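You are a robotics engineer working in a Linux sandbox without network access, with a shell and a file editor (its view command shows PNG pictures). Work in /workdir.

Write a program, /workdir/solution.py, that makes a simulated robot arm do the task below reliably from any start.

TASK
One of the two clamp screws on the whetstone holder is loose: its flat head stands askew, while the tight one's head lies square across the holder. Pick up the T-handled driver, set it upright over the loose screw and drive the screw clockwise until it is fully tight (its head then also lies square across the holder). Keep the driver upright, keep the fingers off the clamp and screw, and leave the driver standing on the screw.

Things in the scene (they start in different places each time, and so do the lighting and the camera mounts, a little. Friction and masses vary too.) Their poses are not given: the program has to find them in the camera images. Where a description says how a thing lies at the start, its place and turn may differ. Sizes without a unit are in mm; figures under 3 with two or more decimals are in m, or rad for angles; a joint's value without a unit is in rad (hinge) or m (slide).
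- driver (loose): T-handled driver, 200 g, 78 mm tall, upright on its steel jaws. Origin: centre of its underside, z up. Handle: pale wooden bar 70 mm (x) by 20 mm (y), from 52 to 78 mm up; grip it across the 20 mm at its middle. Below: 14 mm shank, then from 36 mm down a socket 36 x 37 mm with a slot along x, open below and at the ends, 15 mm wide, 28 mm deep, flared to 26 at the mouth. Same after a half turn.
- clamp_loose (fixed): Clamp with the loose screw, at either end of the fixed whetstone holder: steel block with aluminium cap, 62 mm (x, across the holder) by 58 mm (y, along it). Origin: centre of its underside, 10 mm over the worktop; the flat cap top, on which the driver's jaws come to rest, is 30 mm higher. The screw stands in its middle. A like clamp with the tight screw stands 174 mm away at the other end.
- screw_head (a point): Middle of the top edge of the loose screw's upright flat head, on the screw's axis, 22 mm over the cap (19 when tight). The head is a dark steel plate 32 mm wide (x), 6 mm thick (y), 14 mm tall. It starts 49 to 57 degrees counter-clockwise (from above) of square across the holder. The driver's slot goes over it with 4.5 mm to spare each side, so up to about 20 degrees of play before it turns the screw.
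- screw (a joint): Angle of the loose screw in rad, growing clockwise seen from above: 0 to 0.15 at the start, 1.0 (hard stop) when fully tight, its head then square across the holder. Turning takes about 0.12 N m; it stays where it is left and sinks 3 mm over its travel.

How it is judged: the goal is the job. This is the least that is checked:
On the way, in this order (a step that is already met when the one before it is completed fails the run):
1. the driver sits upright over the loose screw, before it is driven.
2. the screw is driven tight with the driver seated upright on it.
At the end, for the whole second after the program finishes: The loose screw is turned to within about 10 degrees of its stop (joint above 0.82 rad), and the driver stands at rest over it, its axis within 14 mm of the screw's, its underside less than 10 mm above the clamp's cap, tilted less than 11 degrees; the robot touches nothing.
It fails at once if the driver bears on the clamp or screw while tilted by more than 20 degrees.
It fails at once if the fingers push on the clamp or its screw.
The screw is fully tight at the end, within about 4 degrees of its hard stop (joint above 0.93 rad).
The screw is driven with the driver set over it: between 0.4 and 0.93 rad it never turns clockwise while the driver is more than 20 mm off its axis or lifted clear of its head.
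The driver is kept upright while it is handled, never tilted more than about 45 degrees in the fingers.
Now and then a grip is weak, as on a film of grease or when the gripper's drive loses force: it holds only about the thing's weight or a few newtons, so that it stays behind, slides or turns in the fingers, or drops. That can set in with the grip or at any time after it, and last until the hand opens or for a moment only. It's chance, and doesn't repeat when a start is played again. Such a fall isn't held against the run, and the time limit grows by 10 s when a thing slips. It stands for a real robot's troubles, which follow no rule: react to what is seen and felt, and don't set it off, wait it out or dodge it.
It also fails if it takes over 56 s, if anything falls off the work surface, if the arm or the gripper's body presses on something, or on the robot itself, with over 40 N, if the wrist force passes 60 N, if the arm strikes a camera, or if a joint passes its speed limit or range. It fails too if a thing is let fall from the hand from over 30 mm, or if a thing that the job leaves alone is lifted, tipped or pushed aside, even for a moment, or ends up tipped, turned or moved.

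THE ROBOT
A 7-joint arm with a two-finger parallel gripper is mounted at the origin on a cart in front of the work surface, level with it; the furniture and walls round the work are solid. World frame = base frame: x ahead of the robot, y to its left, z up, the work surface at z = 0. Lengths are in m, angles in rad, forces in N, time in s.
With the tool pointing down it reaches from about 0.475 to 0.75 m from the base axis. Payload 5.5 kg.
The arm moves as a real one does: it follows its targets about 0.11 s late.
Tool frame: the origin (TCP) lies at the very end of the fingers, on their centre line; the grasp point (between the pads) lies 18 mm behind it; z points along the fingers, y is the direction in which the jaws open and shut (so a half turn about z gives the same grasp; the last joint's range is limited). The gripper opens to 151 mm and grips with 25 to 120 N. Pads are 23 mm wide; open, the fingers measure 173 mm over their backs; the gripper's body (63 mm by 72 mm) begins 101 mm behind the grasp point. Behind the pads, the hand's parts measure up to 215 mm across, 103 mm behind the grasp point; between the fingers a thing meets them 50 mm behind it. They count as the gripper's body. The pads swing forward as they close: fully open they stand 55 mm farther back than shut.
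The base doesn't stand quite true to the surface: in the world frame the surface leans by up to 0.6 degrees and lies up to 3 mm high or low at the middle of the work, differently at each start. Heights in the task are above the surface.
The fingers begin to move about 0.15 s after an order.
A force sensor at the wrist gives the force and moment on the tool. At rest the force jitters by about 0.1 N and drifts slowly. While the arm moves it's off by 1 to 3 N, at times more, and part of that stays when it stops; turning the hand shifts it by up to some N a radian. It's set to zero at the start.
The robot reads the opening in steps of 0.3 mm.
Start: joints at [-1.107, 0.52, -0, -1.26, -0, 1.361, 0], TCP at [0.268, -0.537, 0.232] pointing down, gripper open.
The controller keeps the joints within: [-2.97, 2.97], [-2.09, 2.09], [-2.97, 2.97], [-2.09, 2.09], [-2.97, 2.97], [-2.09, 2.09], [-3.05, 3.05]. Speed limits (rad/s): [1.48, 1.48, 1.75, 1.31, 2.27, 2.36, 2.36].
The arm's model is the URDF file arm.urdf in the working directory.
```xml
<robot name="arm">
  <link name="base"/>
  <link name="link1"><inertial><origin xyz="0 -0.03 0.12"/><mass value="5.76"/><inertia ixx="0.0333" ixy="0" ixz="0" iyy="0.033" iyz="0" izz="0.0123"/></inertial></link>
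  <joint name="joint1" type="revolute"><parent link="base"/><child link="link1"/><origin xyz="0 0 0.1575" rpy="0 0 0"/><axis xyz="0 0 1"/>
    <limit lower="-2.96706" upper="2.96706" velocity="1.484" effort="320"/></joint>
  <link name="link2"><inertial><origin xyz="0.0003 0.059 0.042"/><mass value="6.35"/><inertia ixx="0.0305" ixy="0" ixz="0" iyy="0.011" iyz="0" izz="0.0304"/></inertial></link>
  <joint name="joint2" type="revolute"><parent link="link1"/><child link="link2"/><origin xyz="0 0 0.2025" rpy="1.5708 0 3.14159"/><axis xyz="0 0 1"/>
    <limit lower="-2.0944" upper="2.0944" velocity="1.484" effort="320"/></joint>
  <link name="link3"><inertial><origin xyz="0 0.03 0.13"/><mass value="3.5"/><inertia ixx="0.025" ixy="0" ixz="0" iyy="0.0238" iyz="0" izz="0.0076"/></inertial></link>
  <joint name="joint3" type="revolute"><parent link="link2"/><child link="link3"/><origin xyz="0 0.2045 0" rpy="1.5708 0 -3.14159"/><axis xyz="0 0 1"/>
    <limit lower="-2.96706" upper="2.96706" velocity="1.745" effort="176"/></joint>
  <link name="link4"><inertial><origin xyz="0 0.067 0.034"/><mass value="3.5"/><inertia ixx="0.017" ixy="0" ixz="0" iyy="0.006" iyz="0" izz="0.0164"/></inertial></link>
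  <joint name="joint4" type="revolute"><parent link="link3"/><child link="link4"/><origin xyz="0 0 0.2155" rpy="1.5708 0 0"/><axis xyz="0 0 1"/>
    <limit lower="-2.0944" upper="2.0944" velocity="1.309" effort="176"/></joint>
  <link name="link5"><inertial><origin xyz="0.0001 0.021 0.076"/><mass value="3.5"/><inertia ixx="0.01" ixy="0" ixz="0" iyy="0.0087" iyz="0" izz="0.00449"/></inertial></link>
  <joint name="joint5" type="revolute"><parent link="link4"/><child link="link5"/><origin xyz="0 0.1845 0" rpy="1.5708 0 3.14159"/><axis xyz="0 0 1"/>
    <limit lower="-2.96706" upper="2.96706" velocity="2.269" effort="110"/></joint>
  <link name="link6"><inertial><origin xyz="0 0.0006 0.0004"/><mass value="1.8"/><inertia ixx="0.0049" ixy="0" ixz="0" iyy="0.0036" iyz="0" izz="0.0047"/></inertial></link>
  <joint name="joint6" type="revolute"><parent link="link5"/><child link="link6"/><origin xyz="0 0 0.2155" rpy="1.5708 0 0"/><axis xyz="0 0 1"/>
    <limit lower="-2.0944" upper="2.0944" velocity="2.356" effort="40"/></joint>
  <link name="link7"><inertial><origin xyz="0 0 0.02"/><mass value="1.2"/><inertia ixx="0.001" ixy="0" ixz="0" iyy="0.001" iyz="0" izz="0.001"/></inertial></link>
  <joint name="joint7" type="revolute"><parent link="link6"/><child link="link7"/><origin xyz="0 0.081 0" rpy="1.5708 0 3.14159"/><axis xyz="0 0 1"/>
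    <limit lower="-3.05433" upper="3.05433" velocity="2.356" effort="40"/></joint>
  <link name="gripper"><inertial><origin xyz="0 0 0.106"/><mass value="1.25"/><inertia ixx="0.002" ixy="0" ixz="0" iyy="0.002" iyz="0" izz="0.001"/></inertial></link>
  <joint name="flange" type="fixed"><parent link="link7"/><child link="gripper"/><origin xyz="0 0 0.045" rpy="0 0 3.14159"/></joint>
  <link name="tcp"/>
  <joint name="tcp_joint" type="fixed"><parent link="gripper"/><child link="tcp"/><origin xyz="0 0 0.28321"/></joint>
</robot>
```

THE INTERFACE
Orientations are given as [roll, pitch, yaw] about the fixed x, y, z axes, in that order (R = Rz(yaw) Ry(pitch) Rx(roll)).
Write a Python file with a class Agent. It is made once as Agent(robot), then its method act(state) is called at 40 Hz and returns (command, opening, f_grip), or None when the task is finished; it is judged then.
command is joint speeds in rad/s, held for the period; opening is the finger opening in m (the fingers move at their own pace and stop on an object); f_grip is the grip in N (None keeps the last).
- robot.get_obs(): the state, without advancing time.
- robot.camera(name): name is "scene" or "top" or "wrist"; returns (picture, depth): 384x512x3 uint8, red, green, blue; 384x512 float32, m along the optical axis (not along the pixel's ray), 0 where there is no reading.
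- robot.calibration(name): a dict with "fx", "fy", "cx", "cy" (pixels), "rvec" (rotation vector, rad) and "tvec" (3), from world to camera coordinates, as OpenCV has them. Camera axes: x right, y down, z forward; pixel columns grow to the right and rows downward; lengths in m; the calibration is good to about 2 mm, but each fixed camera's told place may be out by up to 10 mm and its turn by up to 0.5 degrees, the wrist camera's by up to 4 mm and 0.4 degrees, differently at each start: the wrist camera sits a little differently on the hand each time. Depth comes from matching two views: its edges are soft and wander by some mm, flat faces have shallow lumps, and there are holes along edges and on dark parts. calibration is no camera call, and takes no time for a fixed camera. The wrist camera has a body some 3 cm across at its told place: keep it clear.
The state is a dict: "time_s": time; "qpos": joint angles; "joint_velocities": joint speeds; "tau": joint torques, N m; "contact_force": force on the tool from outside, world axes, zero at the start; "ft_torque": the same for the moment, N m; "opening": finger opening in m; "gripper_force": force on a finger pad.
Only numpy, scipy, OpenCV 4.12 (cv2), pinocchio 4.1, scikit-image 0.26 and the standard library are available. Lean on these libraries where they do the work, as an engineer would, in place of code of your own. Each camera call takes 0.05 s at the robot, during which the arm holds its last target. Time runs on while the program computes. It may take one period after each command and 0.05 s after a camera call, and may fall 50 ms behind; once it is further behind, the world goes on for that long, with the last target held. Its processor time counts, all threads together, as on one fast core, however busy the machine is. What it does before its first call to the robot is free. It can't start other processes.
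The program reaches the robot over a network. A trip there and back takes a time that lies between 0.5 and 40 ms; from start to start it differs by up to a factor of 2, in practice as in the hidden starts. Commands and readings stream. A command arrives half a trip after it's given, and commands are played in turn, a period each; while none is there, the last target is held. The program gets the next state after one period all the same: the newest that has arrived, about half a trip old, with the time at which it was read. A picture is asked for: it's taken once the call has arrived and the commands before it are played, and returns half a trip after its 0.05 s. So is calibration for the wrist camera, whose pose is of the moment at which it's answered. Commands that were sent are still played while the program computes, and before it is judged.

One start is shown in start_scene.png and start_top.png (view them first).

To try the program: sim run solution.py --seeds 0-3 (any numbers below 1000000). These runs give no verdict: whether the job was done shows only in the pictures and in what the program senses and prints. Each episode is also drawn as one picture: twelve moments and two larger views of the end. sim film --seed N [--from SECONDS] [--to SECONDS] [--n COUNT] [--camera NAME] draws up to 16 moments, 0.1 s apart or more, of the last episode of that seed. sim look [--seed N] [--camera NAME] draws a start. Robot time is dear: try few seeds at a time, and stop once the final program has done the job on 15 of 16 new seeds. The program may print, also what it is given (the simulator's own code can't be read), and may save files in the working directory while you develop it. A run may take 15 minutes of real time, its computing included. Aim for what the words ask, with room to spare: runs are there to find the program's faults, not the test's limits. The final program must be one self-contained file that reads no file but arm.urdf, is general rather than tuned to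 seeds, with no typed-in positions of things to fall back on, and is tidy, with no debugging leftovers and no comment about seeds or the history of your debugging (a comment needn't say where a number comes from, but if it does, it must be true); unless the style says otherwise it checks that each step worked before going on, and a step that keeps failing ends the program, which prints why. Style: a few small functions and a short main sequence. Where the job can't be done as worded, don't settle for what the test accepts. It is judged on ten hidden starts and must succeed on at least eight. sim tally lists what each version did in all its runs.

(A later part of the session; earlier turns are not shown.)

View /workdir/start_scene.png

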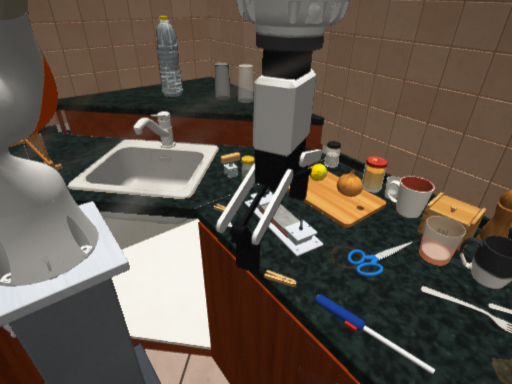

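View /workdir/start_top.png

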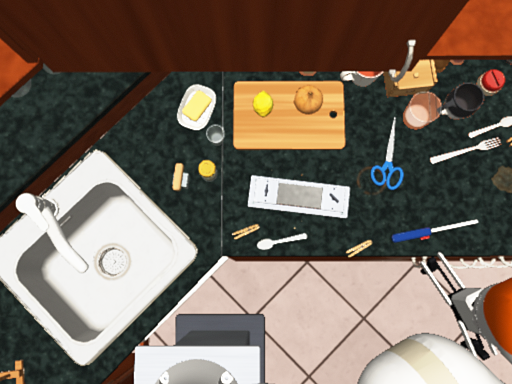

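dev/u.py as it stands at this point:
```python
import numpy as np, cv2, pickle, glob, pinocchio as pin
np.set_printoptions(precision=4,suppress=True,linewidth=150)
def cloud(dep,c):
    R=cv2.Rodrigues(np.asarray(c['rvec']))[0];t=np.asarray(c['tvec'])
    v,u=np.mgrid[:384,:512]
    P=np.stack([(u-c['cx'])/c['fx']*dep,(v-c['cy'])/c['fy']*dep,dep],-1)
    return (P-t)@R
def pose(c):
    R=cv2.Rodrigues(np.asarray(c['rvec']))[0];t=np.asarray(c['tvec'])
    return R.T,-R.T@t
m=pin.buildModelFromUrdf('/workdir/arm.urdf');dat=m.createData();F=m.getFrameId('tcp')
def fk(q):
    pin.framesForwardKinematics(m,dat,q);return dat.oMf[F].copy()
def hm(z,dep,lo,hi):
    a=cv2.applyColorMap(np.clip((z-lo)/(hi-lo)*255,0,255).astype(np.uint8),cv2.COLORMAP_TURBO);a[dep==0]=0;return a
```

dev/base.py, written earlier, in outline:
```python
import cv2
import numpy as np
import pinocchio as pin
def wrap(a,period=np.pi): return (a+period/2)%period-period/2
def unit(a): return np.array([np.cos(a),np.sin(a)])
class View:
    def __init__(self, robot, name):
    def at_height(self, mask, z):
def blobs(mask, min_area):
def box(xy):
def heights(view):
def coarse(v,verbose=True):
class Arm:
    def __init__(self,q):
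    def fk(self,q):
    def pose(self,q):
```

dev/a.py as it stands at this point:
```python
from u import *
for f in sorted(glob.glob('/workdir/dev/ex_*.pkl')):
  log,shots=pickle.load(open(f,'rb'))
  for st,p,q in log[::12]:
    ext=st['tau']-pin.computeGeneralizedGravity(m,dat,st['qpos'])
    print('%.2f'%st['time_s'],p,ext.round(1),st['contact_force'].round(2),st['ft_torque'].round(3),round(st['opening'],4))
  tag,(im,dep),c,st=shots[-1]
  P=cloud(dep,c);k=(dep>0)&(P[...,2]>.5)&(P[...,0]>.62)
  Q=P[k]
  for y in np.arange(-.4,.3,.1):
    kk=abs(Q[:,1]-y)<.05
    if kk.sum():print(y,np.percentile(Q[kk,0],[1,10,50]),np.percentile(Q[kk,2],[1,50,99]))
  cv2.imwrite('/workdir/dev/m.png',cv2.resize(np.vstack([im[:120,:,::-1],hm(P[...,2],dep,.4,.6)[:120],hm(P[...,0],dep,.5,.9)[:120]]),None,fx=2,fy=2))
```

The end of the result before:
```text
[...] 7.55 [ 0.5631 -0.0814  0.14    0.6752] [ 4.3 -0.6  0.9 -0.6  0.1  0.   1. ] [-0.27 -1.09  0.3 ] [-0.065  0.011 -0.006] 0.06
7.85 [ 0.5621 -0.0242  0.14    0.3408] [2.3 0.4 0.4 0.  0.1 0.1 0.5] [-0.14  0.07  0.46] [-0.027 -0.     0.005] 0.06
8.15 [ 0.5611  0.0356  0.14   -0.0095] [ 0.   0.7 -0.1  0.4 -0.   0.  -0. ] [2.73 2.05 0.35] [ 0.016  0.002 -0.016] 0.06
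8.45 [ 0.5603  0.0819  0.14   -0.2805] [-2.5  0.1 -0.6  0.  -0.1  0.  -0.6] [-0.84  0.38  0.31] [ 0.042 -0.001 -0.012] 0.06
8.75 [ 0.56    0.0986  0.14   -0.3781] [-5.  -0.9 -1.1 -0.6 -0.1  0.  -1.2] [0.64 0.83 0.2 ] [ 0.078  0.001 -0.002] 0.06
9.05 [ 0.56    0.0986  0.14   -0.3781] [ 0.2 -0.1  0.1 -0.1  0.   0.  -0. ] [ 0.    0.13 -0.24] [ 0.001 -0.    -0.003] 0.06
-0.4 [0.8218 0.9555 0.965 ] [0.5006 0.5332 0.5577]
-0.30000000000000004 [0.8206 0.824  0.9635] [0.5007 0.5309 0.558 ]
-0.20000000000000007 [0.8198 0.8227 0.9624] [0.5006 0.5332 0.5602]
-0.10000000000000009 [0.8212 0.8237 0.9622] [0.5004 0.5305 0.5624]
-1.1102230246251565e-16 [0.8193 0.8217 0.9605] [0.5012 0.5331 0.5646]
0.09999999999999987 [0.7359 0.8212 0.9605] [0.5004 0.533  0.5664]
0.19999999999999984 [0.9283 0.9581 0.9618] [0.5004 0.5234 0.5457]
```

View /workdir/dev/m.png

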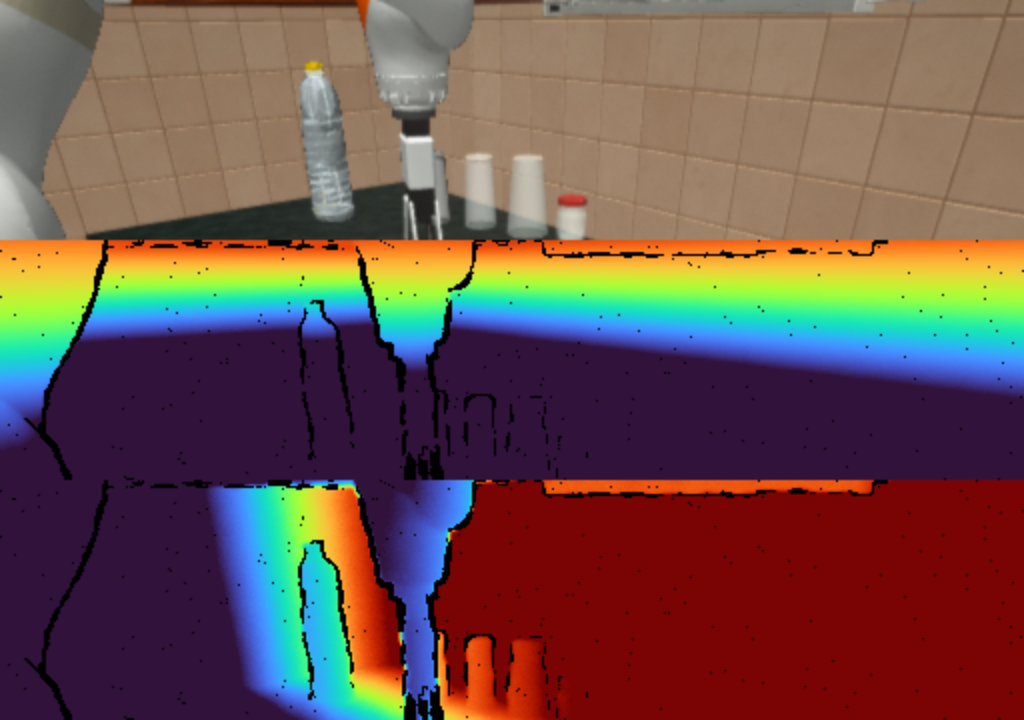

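```bash
cd /workdir; cat > dev/a.py <<'E'
from u import *
from base import *
class R:
    def __init__(s,sh): s.sh=sh
    def camera(s,n): return s.sh[1]
    def calibration(s,n): return s.sh[2]
for f in sorted(glob.glob('/workdir/dev/ex_*.pkl')):
  log,shots=pickle.load(open(f,'rb'))
  sh=shots[4];v=View(R(sh),'');T=fk(sh[3]['qpos'])
  Q=(v.xyz[v.valid]-T.translation)@T.rotation
  for z in np.arange(0,-.12,-.01):
    k=(Q[:,2]<z)&(Q[:,2]>z-.01)
    if k.sum()>20: print(round(z,2),np.percentile(Q[k,1],[1,99]),np.percentile(Q[k,0],[1,99]))
  v=View(R(shots[-1]),'');Q=v.xyz[v.valid];Q=Q[(np.hypot(Q[:,0]-T.translation[0],Q[:,1]-T.translation[1])<.12)]
  for z in np.arange(.44,.57,.02):
    k=abs(Q[:,2]-z)<.01
    if k.sum(): print('arm',z,np.percentile(Q[k,0],99.5)-T.translation[0])
  v=View(R(shots[0]),'');Q=v.xyz[v.valid];Q=Q[(Q[:,2]>.6)&(Q[:,0]>.55)&(abs(Q[:,1]+.1)<.2)];print('cab',np.percentile(Q[:,0],[1,50,99]))
  for sh in shots[1:4]:
    v=View(R(sh),'');T=fk(sh[3]['qpos']);c=T.translation[:2]
    for it in range(2):
      r=np.linalg.norm(v.xyz[...,:2]-c,axis=2)
      cap=v.valid&(r<.026)&(v.xyz[...,2]<.09)
      z=np.median(v.xyz[cap,2]);br=np.median(v.hsv[cap,2])
      xy=v.at_height(np.ones_like(cap),z+.015).reshape(384,512,2)
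      dark=(v.hsv[...,2]<.62*br)&(np.linalg.norm(xy-c,axis=2)<.028)
      b=max(blobs(dark,50),key=np.sum)
      p=xy[b];c,yaw,L,W=box(p)
      w,e=np.linalg.eigh(np.cov(p.T))
    hi=v.valid&(r<.025)&(v.xyz[...,2]>z+.008)&(v.xyz[...,2]<.09)
    print(sh[0],z,br,np.percentile(v.hsv[b,2],[10,50,90]),c,p.mean(0),v.xyz[hi].mean(0),np.degrees([yaw,wrap(np.arctan2(e[1,1],e[0,1]))]),L,W,v.xyz[hi,2].max()-z)
E
python dev/a.py
```

```text
0.0 [-0.0779  0.0744] [-0.0834  0.0083]
-0.01 [-0.0747  0.0732] [-0.0553  0.0095]
-0.02 [-0.0724  0.0733] [-0.0503  0.0099]
-0.03 [-0.0677  0.0746] [-0.0457  0.0095]
-0.04 [-0.0668  0.0588] [-0.0307  0.0098]
-0.05 [-0.0651  0.0692] [-0.0447  0.0148]
-0.06 [-0.0613  0.0633] [-0.0313  0.0176]
-0.07 [-0.0592  0.0626] [-0.029   0.0181]
-0.08 [-0.056   0.0593] [-0.027  0.018]
-0.09 [-0.052   0.0553] [-0.0231  0.018 ]
-0.1 [-0.0482  0.0514] [-0.0215  0.0181]
-0.11 [-0.0446  0.0471] [-0.021   0.0182]
arm 0.44 0.03838146018470723
arm 0.46 0.026710036272658888
arm 0.48000000000000004 0.024991276735915724
arm 0.5 0.015718939776076857
arm 0.52 0.03867292689765889
arm 0.54 0.04245317267860371
cab [0.6464 0.6493 0.6524]
e1a 0.0384112 220.0 [ 64. 106. 118.] [ 0.5014 -0.3868] [ 0.5009 -0.387 ] [ 0.5009 -0.387   0.0558] [48.5856 43.0319] 0.033292922973632816 0.009693442344665527 0.022720844
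e1b 0.038589507 221.0 [ 68. 111. 120.] [ 0.5006 -0.395 ] [ 0.5014 -0.3954] [ 0.5019 -0.3951  0.0559] [43.745  43.7684] 0.033141395568847654 0.009912761688232422 0.022744358
e2 0.037973255 220.0 [ 87. 109. 123.] [ 0.5343 -0.2224] [ 0.5344 -0.2236] [ 0.5343 -0.2245  0.0534] [-11.2901 -11.057 ] 0.031397495269775394 0.010988021850585937 0.019938767
0.0 [-0.0692  0.1291] [-0.0923  0.0085]
-0.01 [-0.0765  0.074 ] [-0.0735  0.0105]
-0.02 [-0.0721  0.0695] [-0.0567  0.0108]
-0.03 [-0.0707  0.0661] [-0.0589  0.0109]
-0.04 [-0.0667  0.0618] [-0.0335  0.0105]
-0.05 [-0.0662  0.0681] [-0.0432  0.0149]
-0.06 [-0.0624  0.0696] [-0.0324  0.0189]
-0.07 [-0.0599  0.0637] [-0.0248  0.0194]
-0.08 [-0.0571  0.0598] [-0.0224  0.0194]
-0.09 [-0.0534  0.0557] [-0.0208  0.0195]
-0.1 [-0.0493  0.0516] [-0.0205  0.0195]
-0.11 [-0.0455  0.0479] [-0.0198  0.0194]
arm 0.44 0.02493200311759003
arm 0.46 0.022783434487371523
arm 0.48000000000000004 0.048641777134924014
arm 0.5 0.048151409722356875
arm 0.52 0.037329292393713076
arm 0.54 0.0594966174135495
arm 0.56 0.05186454067328461
cab [0.6519 0.6551 0.6577]
e1a 0.042048335 224.0 [110. 127. 135.] [ 0.5889 -0.3086] [ 0.5883 -0.3075] [ 0.5892 -0.3067  0.0578] [8.1331 9.5069] 0.03208620071411133 0.010398684501647949 0.020399481
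e1b 0.042021453 223.0 [103. 121. 131.] [ 0.5884 -0.3085] [ 0.5888 -0.3096] [ 0.5882 -0.3106  0.0574] [9.0263 9.9425] 0.032144039154052735 0.01096580982208252 0.020216823
e2 0.04124981 226.0 [117. 129. 136.] [ 0.5631 -0.1388] [ 0.5636 -0.1385] [ 0.5635 -0.1389  0.0588] [58.0571 65.2072] 0.03287834167480469 0.009415542602539063 0.023171574
```

```bash
cd /workdir; cat > solution.py <<'E'
"""Tighten the loose clamp screw of the whetstone holder with the T-handled driver.

The top camera gives rough places, the wrist camera exact ones, and the wrist force
sensor tells when the driver is seated and when the screw has reached its stop.
Motions are generators that yield once per control period.
A hand pose is [x, y, z, yaw] of the TCP, with the tool pointing down.
"""
from collections import namedtuple

import cv2
import numpy as np
import pinocchio as pin

cv2.setNumThreads(1)

DT = 0.025
DRIVER_HEIGHT, BAR_LENGTH, BAR_WIDTH = 0.078, 0.070, 0.020
HOLDER_LENGTH, HOLDER_WIDTH, SCREW_SPACING = 0.232, 0.062, 0.174
HEAD_HEIGHT = 0.022          # top of the loose screw's head over the cap
ASKEW = np.radians(53)       # the loose head's nominal turn from square
PLAY = np.radians(20)        # turn of the driver before it moves the screw
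GRIP_HEIGHT = 0.047          # TCP over the driver's underside
LOOK_HEIGHT = 0.10           # TCP over the face that a thing being looked at stands on
OPEN, GRIP_FORCE = 0.046, 80.0
TOUCH_FORCE, STOP_TORQUE = 5.0, 0.40
WRIST_LENGTH, WRIST_CLEARANCE = 0.409, 0.085
ATTEMPTS = 5

Pose = namedtuple("Pose", "xy z yaw")   # z is that of the driver's underside, or of the cap


class Failure(Exception):
    """The job cannot go on."""


class Setback(Exception):
    """A step went wrong in a way that a new grip may mend."""


def wrap(angle, period=np.pi):
    return (angle + period / 2) % period - period / 2


def rot2(angle):
    return np.array([[np.cos(angle), -np.sin(angle)], [np.sin(angle), np.cos(angle)]])


# ---------------------------------------------------------------- seeing

class View:
    """One picture, with a world point for each pixel."""

    def __init__(self, robot, name, shift=(0.0, 0.0)):
        rgb, self.depth = robot.camera(name)
        cal = robot.calibration(name)
        rot = cv2.Rodrigues(np.asarray(cal["rvec"], float))[0]
        eye = -rot.T @ np.asarray(cal["tvec"], float) + [*shift, 0.0]
        v, u = np.indices(self.depth.shape)
        rays = np.dstack([(u - cal["cx"]) / cal["fx"], (v - cal["cy"]) / cal["fy"], np.ones(u.shape)])
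        self.xyz = eye + (rays * self.depth[..., None]) @ rot
        self.valid = self.depth > 0
        self.hsv = cv2.cvtColor(rgb, cv2.COLOR_RGB2HSV)
        self.wood = cv2.inRange(self.hsv, (7, 45, 70), (27, 190, 255)) > 0


def blobs(mask, min_area):
    mask = cv2.morphologyEx(mask.astype(np.uint8), cv2.MORPH_CLOSE, np.ones((3, 3), np.uint8))
    count, labels, stats, _ = cv2.connectedComponentsWithStats(mask)
    return [labels == i for i in range(1, count) if stats[i, cv2.CC_STAT_AREA] >= min_area]


def fit_box(xy):
    """Centre, direction of the long side, length and width of a patch of points."""
    axes = np.linalg.eigh(np.cov(xy.T))[1][:, ::-1]
    low, high = np.percentile(xy @ axes, [1, 99], axis=0)
    return axes @ (low + high) / 2, wrap(np.arctan2(axes[1, 0], axes[0, 0])), *(high - low)


def heights(view):
    """Height of each pixel over the worktop; -1 where unknown or out of the arm's range."""
    xy, z = view.xyz[..., :2], view.xyz[..., 2]
    reach = np.linalg.norm(xy, axis=2)
    near = view.valid & (reach > 0.38) & (reach < 0.80) & (xy[..., 0] > 0.3)
    points = view.xyz[near & (abs(z) < 0.03)][::7]
    design = np.c_[points[:, :2], np.ones(len(points))]
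    inliers = np.ones(len(points), bool)
    for tolerance in (0.012, 0.008, 0.006, 0.005):
        plane = np.linalg.lstsq(design[inliers], points[inliers, 2], rcond=None)[0]
        inliers = abs(design @ plane - points[:, 2]) < tolerance
    return np.where(near, z - xy @ plane[:2] - plane[2], -1.0)


def find_overhang(view, beyond_x):
    """Points of the furniture that hangs over the work at the height of the arm's wrist."""
    smooth = cv2.morphologyEx(view.depth, cv2.MORPH_GRADIENT, np.ones((3, 3), np.uint8)) < 0.02
    x, z = view.xyz[..., 0], view.xyz[..., 2]
    return view.xyz[view.valid & smooth & (x > beyond_x) & (z > 0.42) & (z < 0.75)][::5]


def find_holder(view, height):
    """The rough places of the two screws, and the direction square across the holder."""
    for blob in blobs((height > 0.018) & (height < 0.07) & (view.hsv[..., 1] < 70), 600):
        centre, yaw, length, width = fit_box(view.xyz[blob & view.valid][:, :2])
        if abs(length - HOLDER_LENGTH) < 0.025 and abs(width - HOLDER_WIDTH) < 0.02:
            half = rot2(yaw) @ [SCREW_SPACING / 2, 0.0]
            return [centre - half, centre + half], wrap(yaw + np.pi / 2)
    raise Failure("the whetstone holder is not in sight")


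def find_driver(view, height):
    """The standing driver, known by its raised wooden bar; None if it is not seen."""
    found = []
    for blob in blobs(view.wood & (height > 0.04) & (height < 0.14), 50):
        points = view.xyz[blob & view.valid]
        top = np.percentile(points[:, 2], 80)
        centre, yaw, length, width = fit_box(points[points[:, 2] > top - 0.018, :2])
        misfit = abs(length - BAR_LENGTH) + abs(width - BAR_WIDTH)
        if misfit < 0.02:
            found.append((misfit, Pose(centre, top - DRIVER_HEIGHT, yaw)))
    return min(found, key=lambda item: item[0])[1] if found else None


def find_screw(view, xy):
    """The screw head that stands near xy, with the height of its cap."""
    z = view.xyz[..., 2]
    for radius in (0.040, 0.026):
        near = view.valid & (np.linalg.norm(view.xyz[..., :2] - xy, axis=2) < radius)
        near &= (z > 0.025) & (z < 0.08)
        if near.sum() < 500:
            raise Failure("no clamp is seen at the holder's end")
        cap = np.median(z[near])
        head = near & (z > cap + 0.009)
        if head.sum() < 60:
            raise Failure("no screw head is seen on the clamp")
        xy, yaw, _, _ = fit_box(view.xyz[head][:, :2])
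    return Pose(xy, cap, yaw)


def find_bar_in_hand(view, hand):
    """The held bar in the tool frame: x of its end, z of its top, its slope; None if it is gone."""
    points = (view.xyz[view.valid & view.wood] - hand.translation) @ hand.rotation
    x, y, z = points.T
    points = points[(abs(x) < 0.06) & (abs(y) < 0.006) & (z > -0.06) & (z < 0.015)]
    if len(points) < 100:
        return None
    end = np.percentile(points[:, 0], 99)
    top = points[points[:, 0] < end - 0.008]
    if len(top) < 50:
        return None
    slope, level = np.polyfit(top[:, 0], top[:, 2], 1)
    return np.array([end, level, np.arctan(slope)])


def carry_height(obstacles, start, goal):
    """Height of the driver's underside that clears all that stands along its way."""
    way = goal.xy - start.xy
    along = np.clip((obstacles[:, :2] - start.xy) @ way / (way @ way), 0, 1)
    beside = np.linalg.norm(obstacles[:, :2] - start.xy - np.outer(along, way), axis=1)
    return max(goal.z + HEAD_HEIGHT, obstacles[beside < 0.045, 2].max(initial=0.0)) + 0.015


# ---------------------------------------------------------------- moving

class Arm:
    """Holds the hand's target and turns it into joint speeds."""

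    def __init__(self, robot, state):
        self.robot, self.state = robot, state
        self.model = pin.buildModelFromUrdf("arm.urdf")
        self.data = self.model.createData()
        self.tcp = self.model.getFrameId("tcp")
        self.q = np.array(state["qpos"], float)
        hand = self.frame(self.q)
        self.pose = np.r_[hand.translation, pin.rpy.matrixToRpy(hand.rotation)[2]]
        self.home = self.pose.copy()
        self.opening = OPEN
        self.overhang = np.empty((0, 3))
        self.camera_shift = np.zeros(2)   # correction of the wrist camera, in the hand's yaw frame

    def frame(self, q):
        pin.framesForwardKinematics(self.model, self.data, np.asarray(q, float))
        return self.data.oMf[self.tcp].copy()

    def lean(self):
        """Angle by which the hand leans back to keep the wrist clear of the overhang."""
        offset = self.overhang - self.pose[:3] - [0.0, 0.0, WRIST_LENGTH]
        chord = WRIST_CLEARANCE ** 2 - offset[:, 1] ** 2 - offset[:, 2] ** 2
        level = chord > 0
        return (np.sqrt(chord[level]) - offset[level, 0]).max(initial=0.0) / WRIST_LENGTH

    def command(self):
        rotation = pin.rpy.rpyToMatrix(0, -self.lean(), 0) @ pin.rpy.rpyToMatrix(np.pi, 0, self.pose[3])
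        q = self.q.copy()
        for _ in range(3):
            hand = self.frame(q)
            error = np.r_[self.pose[:3] - hand.translation, pin.log3(rotation @ hand.rotation.T)]
            jacobian = pin.computeFrameJacobian(self.model, self.data, q, self.tcp, pin.LOCAL_WORLD_ALIGNED)
            jacobian[:, 2] = 0.0   # joint 3 stays put, which keeps the elbow up
            q += np.linalg.lstsq(jacobian, error, rcond=None)[0]
        speed = (q - self.q) / DT
        speed /= max(1.0, np.max(abs(speed) / (0.9 * self.model.velocityLimit)))
        self.q += speed * DT
        return speed, self.opening, GRIP_FORCE

    def wait(self, seconds):
        for _ in range(round(seconds / DT)):
            yield

    def mean(self, key, ticks=6):
        readings = []
        for _ in range(ticks):
            yield
            readings.append(self.state[key])
        return np.mean(readings, axis=0)

    def move(self, xy=None, z=None, yaw=None, speed=0.35):
        """Smooth straight move; what is not given stays as it is."""
        start, goal = self.pose.copy(), self.pose.copy()
        for index, value in ((slice(0, 2), xy), (2, z), (3, yaw)):
            if value is not None:
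                goal[index] = value
        distance = np.linalg.norm((goal - start)[:3])
        seconds = max(0.1, 1.5 * distance / speed, np.sqrt(6 * distance / 1.5), abs(goal[3] - start[3]) / 1.2)
        for t in np.linspace(0, 1, int(seconds / DT) + 2)[1:]:
            self.pose = start + (goal - start) * t * t * (3 - 2 * t)
            yield

    def lower(self, z, speed, rest):
        """Go down towards z; True if the tool met something, on which it then rests lightly."""
        def pressing():
            return self.state["contact_force"][2] - rest[2]

        while pressing() < TOUCH_FORCE:
            if self.pose[2] <= z:
                return False
            self.pose[2] = max(z, self.pose[2] - speed * DT)
            yield
        self.pose[2] = self.frame(self.state["qpos"]).translation[2]
        yield from self.wait(0.2)
        return True

    def look(self):
        yield from self.wait(0.3)
        return View(self.robot, "wrist", rot2(self.pose[3]) @ self.camera_shift)


# ---------------------------------------------------------------- steps

def locate_loose_screw(arm, ends, square):
    """Find the askew head. Two views half a turn apart cancel, and measure, the camera's offset."""
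    yaw = square + ASKEW
    for xy in sorted(ends, key=lambda end: np.linalg.norm(end - arm.pose[:2])):
        yield from arm.move(xy, 0.04 + LOOK_HEIGHT, yaw - np.pi)
        first = find_screw((yield from arm.look()), xy)
        if abs(wrap(first.yaw - yaw)) < ASKEW / 2:
            break
    else:
        raise Failure("neither screw head stands askew")
    yield from arm.move(first.xy, yaw=yaw)
    second = find_screw((yield from arm.look()), first.xy)
    if np.linalg.norm(first.xy - second.xy) > 0.02:
        raise Failure("two views of the loose screw disagree")
    arm.camera_shift = rot2(-yaw) @ (first.xy - second.xy) / 2
    yaw += (wrap(first.yaw - yaw) + wrap(second.yaw - yaw)) / 2
    return Pose((first.xy + second.xy) / 2, (first.z + second.z) / 2, yaw)


def locate_driver(arm, guess, screw):
    """Look closely at the driver; if it is not where expected, search with the top camera."""
    for searched in (False, True):
        yaw = screw.yaw + wrap(guess.yaw - screw.yaw)
        yield from arm.move(guess.xy, max(guess.z, screw.z) + LOOK_HEIGHT, yaw)
        view = yield from arm.look()
        driver = find_driver(view, np.where(view.valid, view.xyz[..., 2], -1.0))
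        if driver:
            return driver._replace(yaw=yaw + wrap(driver.yaw - yaw))
        if not searched:
            yield from arm.move(arm.home[:2], arm.home[2])
            view = View(arm.robot, "top")
            guess = find_driver(view, heights(view))
            if not guess:
                break
    raise Failure("the driver is not standing anywhere in sight")


def grip(arm, driver):
    """Close on the bar; returns how the bar then lies in the hand."""
    yield from arm.move(driver.xy, yaw=driver.yaw)
    yield from arm.move(z=driver.z + GRIP_HEIGHT, speed=0.15)
    yield from arm.wait(0.1)
    arm.opening = 0.0
    yield from arm.wait(0.5)
    held = find_bar_in_hand((yield from arm.look()), arm.frame(arm.state["qpos"]))
    if held is None or abs(arm.state["opening"] - BAR_WIDTH) > 0.004:
        raise Setback("the fingers did not close on the bar")
    return held


def check_grip(arm, held):
    """Make sure that the bar still lies in the hand as it did."""
    now = find_bar_in_hand((yield from arm.look()), arm.frame(arm.state["qpos"]))
    if now is None:
        raise Setback("the driver has left the hand")
    if np.any(abs(now - held) > [0.004, 0.003, 0.1]):
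        raise Setback("the driver has slipped in the fingers")


def carry(arm, driver, screw, held, obstacles):
    yield from arm.move(z=arm.pose[2] + 0.012)
    yield from check_grip(arm, held)
    yield from arm.move(z=carry_height(obstacles, driver, screw) + GRIP_HEIGHT)
    yield from arm.move(screw.xy, yaw=screw.yaw)
    yield from arm.move(z=screw.z + HEAD_HEIGHT + 0.008 + GRIP_HEIGHT)
    yield from check_grip(arm, held)


def seat(arm, screw):
    """Lower the slot over the head until the jaws meet the cap."""
    seated = screw.z + GRIP_HEIGHT
    rest = yield from arm.mean("contact_force")
    touched = yield from arm.lower(seated + 0.004, 0.025, rest)
    touched = touched or (yield from arm.lower(seated - 0.005, 0.006, rest))
    if not touched or arm.pose[2] > seated + 0.004:
        raise Setback("the driver did not come to rest on the cap")


def drive(arm, square):
    """Turn clockwise until the torque shows the hard stop, then take the load off."""
    rest = yield from arm.mean("ft_torque")
    while arm.state["ft_torque"][2] - rest[2] < STOP_TORQUE:
        if arm.state["opening"] > BAR_WIDTH + 0.004:
            raise Setback("the bar has turned in the fingers")
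        if arm.pose[3] < square - PLAY - 0.25:
            raise Setback("the screw's stop was not felt")
        arm.pose[3] -= DT * (0.6 if arm.pose[3] > square else 0.15)
        yield
    stop = arm.pose[3]
    yield from arm.move(yaw=stop + 0.1)
    yield from arm.wait(0.2)
    if stop > square - 0.1:
        raise Setback("the driver jammed before the head was square")


def release(arm):
    arm.opening = OPEN
    yield from arm.wait(0.6)
    yield from arm.move(z=arm.pose[2] + 0.05, speed=0.2)


def on_screw(driver, screw):
    return np.linalg.norm(driver.xy - screw.xy) < 0.01 and abs(driver.z - screw.z) < 0.005


def job(arm):
    view = View(arm.robot, "top")
    height = heights(view)
    arm.overhang = find_overhang(view, arm.home[0] + 0.2)
    ends, square = find_holder(view, height)
    driver = find_driver(view, height)
    if not driver:
        raise Failure("the driver is not in sight")
    others = (height > 0.005) & (np.linalg.norm(view.xyz[..., :2] - driver.xy, axis=2) > 0.043)
    obstacles = np.c_[view.xyz[others][:, :2], height[others]]

    screw = yield from locate_loose_screw(arm, ends, square)
    driver = yield from locate_driver(arm, driver, screw)
    held = yield from grip(arm, driver)
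    yield from carry(arm, driver, screw, held, obstacles)
    yield from seat(arm, screw)
    yield from drive(arm, square)
    yield from release(arm)
    driver = yield from locate_driver(arm, Pose(screw.xy, screw.z, arm.pose[3]), screw)
    print(on_screw(driver, screw), driver, screw, square)


class Agent:
    def __init__(self, robot):
        self.arm = Arm(robot, robot.get_obs())
        self.steps = job(self.arm)

    def act(self, state):
        self.arm.state = state
        try:
            next(self.steps)
        except StopIteration:
            return None
        except (Failure, Setback) as reason:
            print("Stopped:", reason)
            return None
        return self.arm.command()
E
cat > dev/tail.py <<'E'

import pickle, time, inspect
_LOG=[];_SHOTS=[];_NOW=[0]
class _Rec:
    def __init__(s,r): s.r=r
    def get_obs(s): return s.r.get_obs()
    def camera(s,n): s.last=s.r.camera(n);return s.last
    def calibration(s,n):
        c=s.r.calibration(n);_SHOTS.append((n,s.last,c,_LOG[-1][0] if _LOG else None));return c
def _tr(name):
    f=globals()[name]
    def g(*a,**k):
        r=f(*a,**k);print('%.2f'%_NOW[0],name,r);return r
    globals()[name]=g
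np.set_printoptions(precision=4,suppress=True,legacy='1.25')
for _n in ('find_driver','find_screw','find_bar_in_hand','carry_height'):
    if _n in globals(): _tr(_n)
_A=Agent
class Agent(_A):
    def __init__(s,r): super().__init__(_Rec(r))
    def act(s,st):
        _NOW[0]=st['time_s']
        g=s.steps;names=[]
        while g is not None: names.append(g.gi_code.co_name);g=g.gi_yieldfrom
        _LOG.append((st,s.arm.pose.copy(),'/'.join(names[1:]),s.arm.lean()))
        r=super().act(st)
        if r is None:
            fn='/workdir/dev/log_%d.pkl'%int(time.time()*1000);print(fn)
            pickle.dump((_LOG,_SHOTS),open(fn,'wb'))
        return r
E
cat > dev/a.py <<'E'
from u import *
import sys;sys.path.insert(0,'/workdir')
from solution import *
class R:
    def __init__(s,sh): s.sh=sh
    def camera(s,n): return s.sh[1]
    def calibration(s,n): return s.sh[2]
for f in sorted(glob.glob('/workdir/dev/ex_*.pkl')):
  log,shots=pickle.load(open(f,'rb'))
  v=View(R(shots[0]),'');h=heights(v);print(find_holder(v,h),find_driver(v,h));o=find_overhang(v,.47);print(o.shape,o.min(0))
  for sh in shots[1:4]: print(find_screw(View(R(sh),''),fk(sh[3]['qpos']).translation[:2]))
  v=View(R(shots[4]),'');print(find_driver(v,np.where(v.valid,v.xyz[...,2],-1)))
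E
python dev/a.py; cat > dev/go.sh <<'E'
cd /workdir; cat solution.py dev/tail.py > dev/t.py; sim run dev/t.py --seeds $1
E
```

```text
([array([ 0.4901, -0.3918]), array([ 0.5211, -0.2206])], np.float64(-0.17902740798967898)) Pose(xy=array([ 0.5976, -0.0217]), z=np.float64(-0.005084347983668691), yaw=np.float64(1.4699544234351691))
(5581, 3) [ 0.589  -0.5564  0.5618]
Pose(xy=array([ 0.5075, -0.3924]), z=np.float64(0.03838986702266442), yaw=np.float64(0.6819916826864447))
Pose(xy=array([ 0.5016, -0.3968]), z=np.float64(0.03860457669211412), yaw=np.float64(0.753089122635521))
Pose(xy=array([ 0.5337, -0.2257]), z=np.float64(0.03803538760947475), yaw=np.float64(-0.17509627263225447))
Pose(xy=array([ 0.6111, -0.0272]), z=np.float64(-0.002346945573503595), yaw=np.float64(1.4081264503046307))
([array([ 0.5624, -0.1248]), array([ 0.5886, -0.2968])], np.float64(0.15077355635391498)) Pose(xy=array([0.5991, 0.1008]), z=np.float64(0.0003689445813386538), yaw=np.float64(-0.4321284368540912))
(5215, 3) [ 0.6055 -0.5582  0.57  ]
Pose(xy=array([ 0.5894, -0.3059]), z=np.float64(0.04204838628165411), yaw=np.float64(0.15680891137492203))
Pose(xy=array([ 0.5877, -0.312 ]), z=np.float64(0.0420281741985567), yaw=np.float64(0.17321391946970666))
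Pose(xy=array([ 0.5626, -0.1406]), z=np.float64(0.041244105820347654), yaw=np.float64(1.1558640478538638))
Pose(xy=array([0.6002, 0.0884]), z=np.float64(0.0006417169600511363), yaw=np.float64(-0.39481196833709653))
```

```bash
cd /workdir; python - <<'E'
s=open('solution.py').read()
s=s.replace('''        head = near & (z > cap + 0.009)
        if head.sum() < 60:
            raise Failure("no screw head is seen on the clamp")
        xy, yaw, _, _ = fit_box(view.xyz[head][:, :2])
''','''        heads = blobs(near & (z > cap + 0.009), 60)
        if not heads:
            raise Failure("no screw head is seen on the clamp")
        points = view.xyz[near & max(heads, key=np.sum)][:, :2]
        xy, yaw = points.mean(axis=0), fit_box(points)[1]
''')
open('solution.py','w').write(s)
E
python dev/a.py; bash dev/go.sh 11,14
```

```text
([array([ 0.4901, -0.3918]), array([ 0.5211, -0.2206])], np.float64(-0.17902740798967898)) Pose(xy=array([ 0.5976, -0.0217]), z=np.float64(-0.005084347983668691), yaw=np.float64(1.4699544234351691))
(5581, 3) [ 0.589  -0.5564  0.5618]
Pose(xy=array([ 0.5008, -0.387 ]), z=np.float64(0.038415252654430465), yaw=np.float64(0.7589371482464093))
Pose(xy=array([ 0.5019, -0.3951]), z=np.float64(0.038599942556716615), yaw=np.float64(0.7513878412697164))
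Pose(xy=array([ 0.5343, -0.2244]), z=np.float64(0.03803879650563513), yaw=np.float64(-0.17509627263225447))
Pose(xy=array([ 0.6111, -0.0272]), z=np.float64(-0.002346945573503595), yaw=np.float64(1.4081264503046307))
([array([ 0.5624, -0.1248]), array([ 0.5886, -0.2968])], np.float64(0.15077355635391498)) Pose(xy=array([0.5991, 0.1008]), z=np.float64(0.0003689445813386538), yaw=np.float64(-0.4321284368540912))
(5215, 3) [ 0.6055 -0.5582  0.57  ]
Pose(xy=array([ 0.5892, -0.3068]), z=np.float64(0.04205337017713495), yaw=np.float64(0.15680891137492203))
Pose(xy=array([ 0.5884, -0.3105]), z=np.float64(0.04202718212193207), yaw=np.float64(0.17321391946970666))
Pose(xy=array([ 0.5634, -0.1391]), z=np.float64(0.0412459504450613), yaw=np.float64(1.1564544745694523))
Pose(xy=array([0.6002, 0.0884]), z=np.float64(0.0006417169600511363), yaw=np.float64(-0.39481196833709653))
seed 11: stopped at 11.20 s: the arm or the gripper's body pressed on something with over 40 N (arm wrist2 on wall_door_a_c0) (11.2 s)
  peaks (forces smoothed over 0.04 s; joint_speed as a share of its limit): {'wrist_N': 17.23, 'joint_speed': 0.9}
  printed:
    0.00 find_driver Pose(xy=array([ 0.5976, -0.0217]), z=-0.005084347983668691, yaw=1.4699544234351691)
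    1.58 find_screw Pose(xy=array([ 0.5022, -0.3867]), z=0.03845498801746616, yaw=0.7429581050268359)
    4.59 find_screw Pose(xy=array([ 0.5005, -0.3952]), z=0.03850396585581359, yaw=0.7547021907633762)
    6.60 find_driver Pose(xy=array([ 0.6091, -0.0244]), z=-0.0023353635469166995, yaw=1.4859857092693969)
    8.76 find_bar_in_hand [ 0.0344 -0.0298 -0.0153]
    9.37 find_bar_in_hand [ 0.0346 -0.0297 -0.0257]
    9.37 carry_height 0.7835640053460863
seed 14: ran (23.1 s)
  peaks (forces smoothed over 0.04 s; joint_speed as a share of its limit): {'wrist_N': 17.39, 'joint_speed': 0.76}
  printed:
    0.00 find_driver Pose(xy=array([0.5991, 0.1008]), z=0.0003689445813386538, yaw=-0.4321284368540912)
    2.13 find_screw Pose(xy=array([ 0.5887, -0.3066]), z=0.04206997298638557, yaw=0.147045203875678)
    3.36 find_screw Pose(xy=array([ 0.5637, -0.1336]), z=0.04121678405490739, yaw=1.1403999087679617)
    6.36 find_screw Pose(xy=array([ 0.5637, -0.1386]), z=0.04118327577652231, yaw=1.158015849282073)
    8.11 find_driver Pose(xy=array([0.6014, 0.0899]), z=0.0007485309736740275, yaw=-0.39096435602410473)
    10.25 find_bar_in_hand [ 0.0335 -0.0301 -0.0112]
    10.85 find_bar_in_hand [ 0.0333 -0.03   -0.004 ]
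    10.85 carry_height 0.10873076843587956
    13.60 find_bar_in_hand [ 0.0328 -0.03   -0.0065]
    21.73 find_driver Pose(xy=array([ 0.562 , -0.1362]), z=0.041277595702935974, yaw=-0.10981649180391795)
    True Pose(xy=array([ 0.562 , -0.1362]), z=0.041277595702935974, yaw=-0.10981649180391795) Pose(xy=array([ 0.5637, -0.1361]), z=0.04120002991571485, yaw=1.1492078790250173) 0.15077355635391498
    /workdir/dev/log_1799221662716.pkl
seed 11 drawn, picture: /workdir/pics/film_6_11.png
seed 14 drawn, picture: /workdir/pics/film_6_14.png
2 run
```

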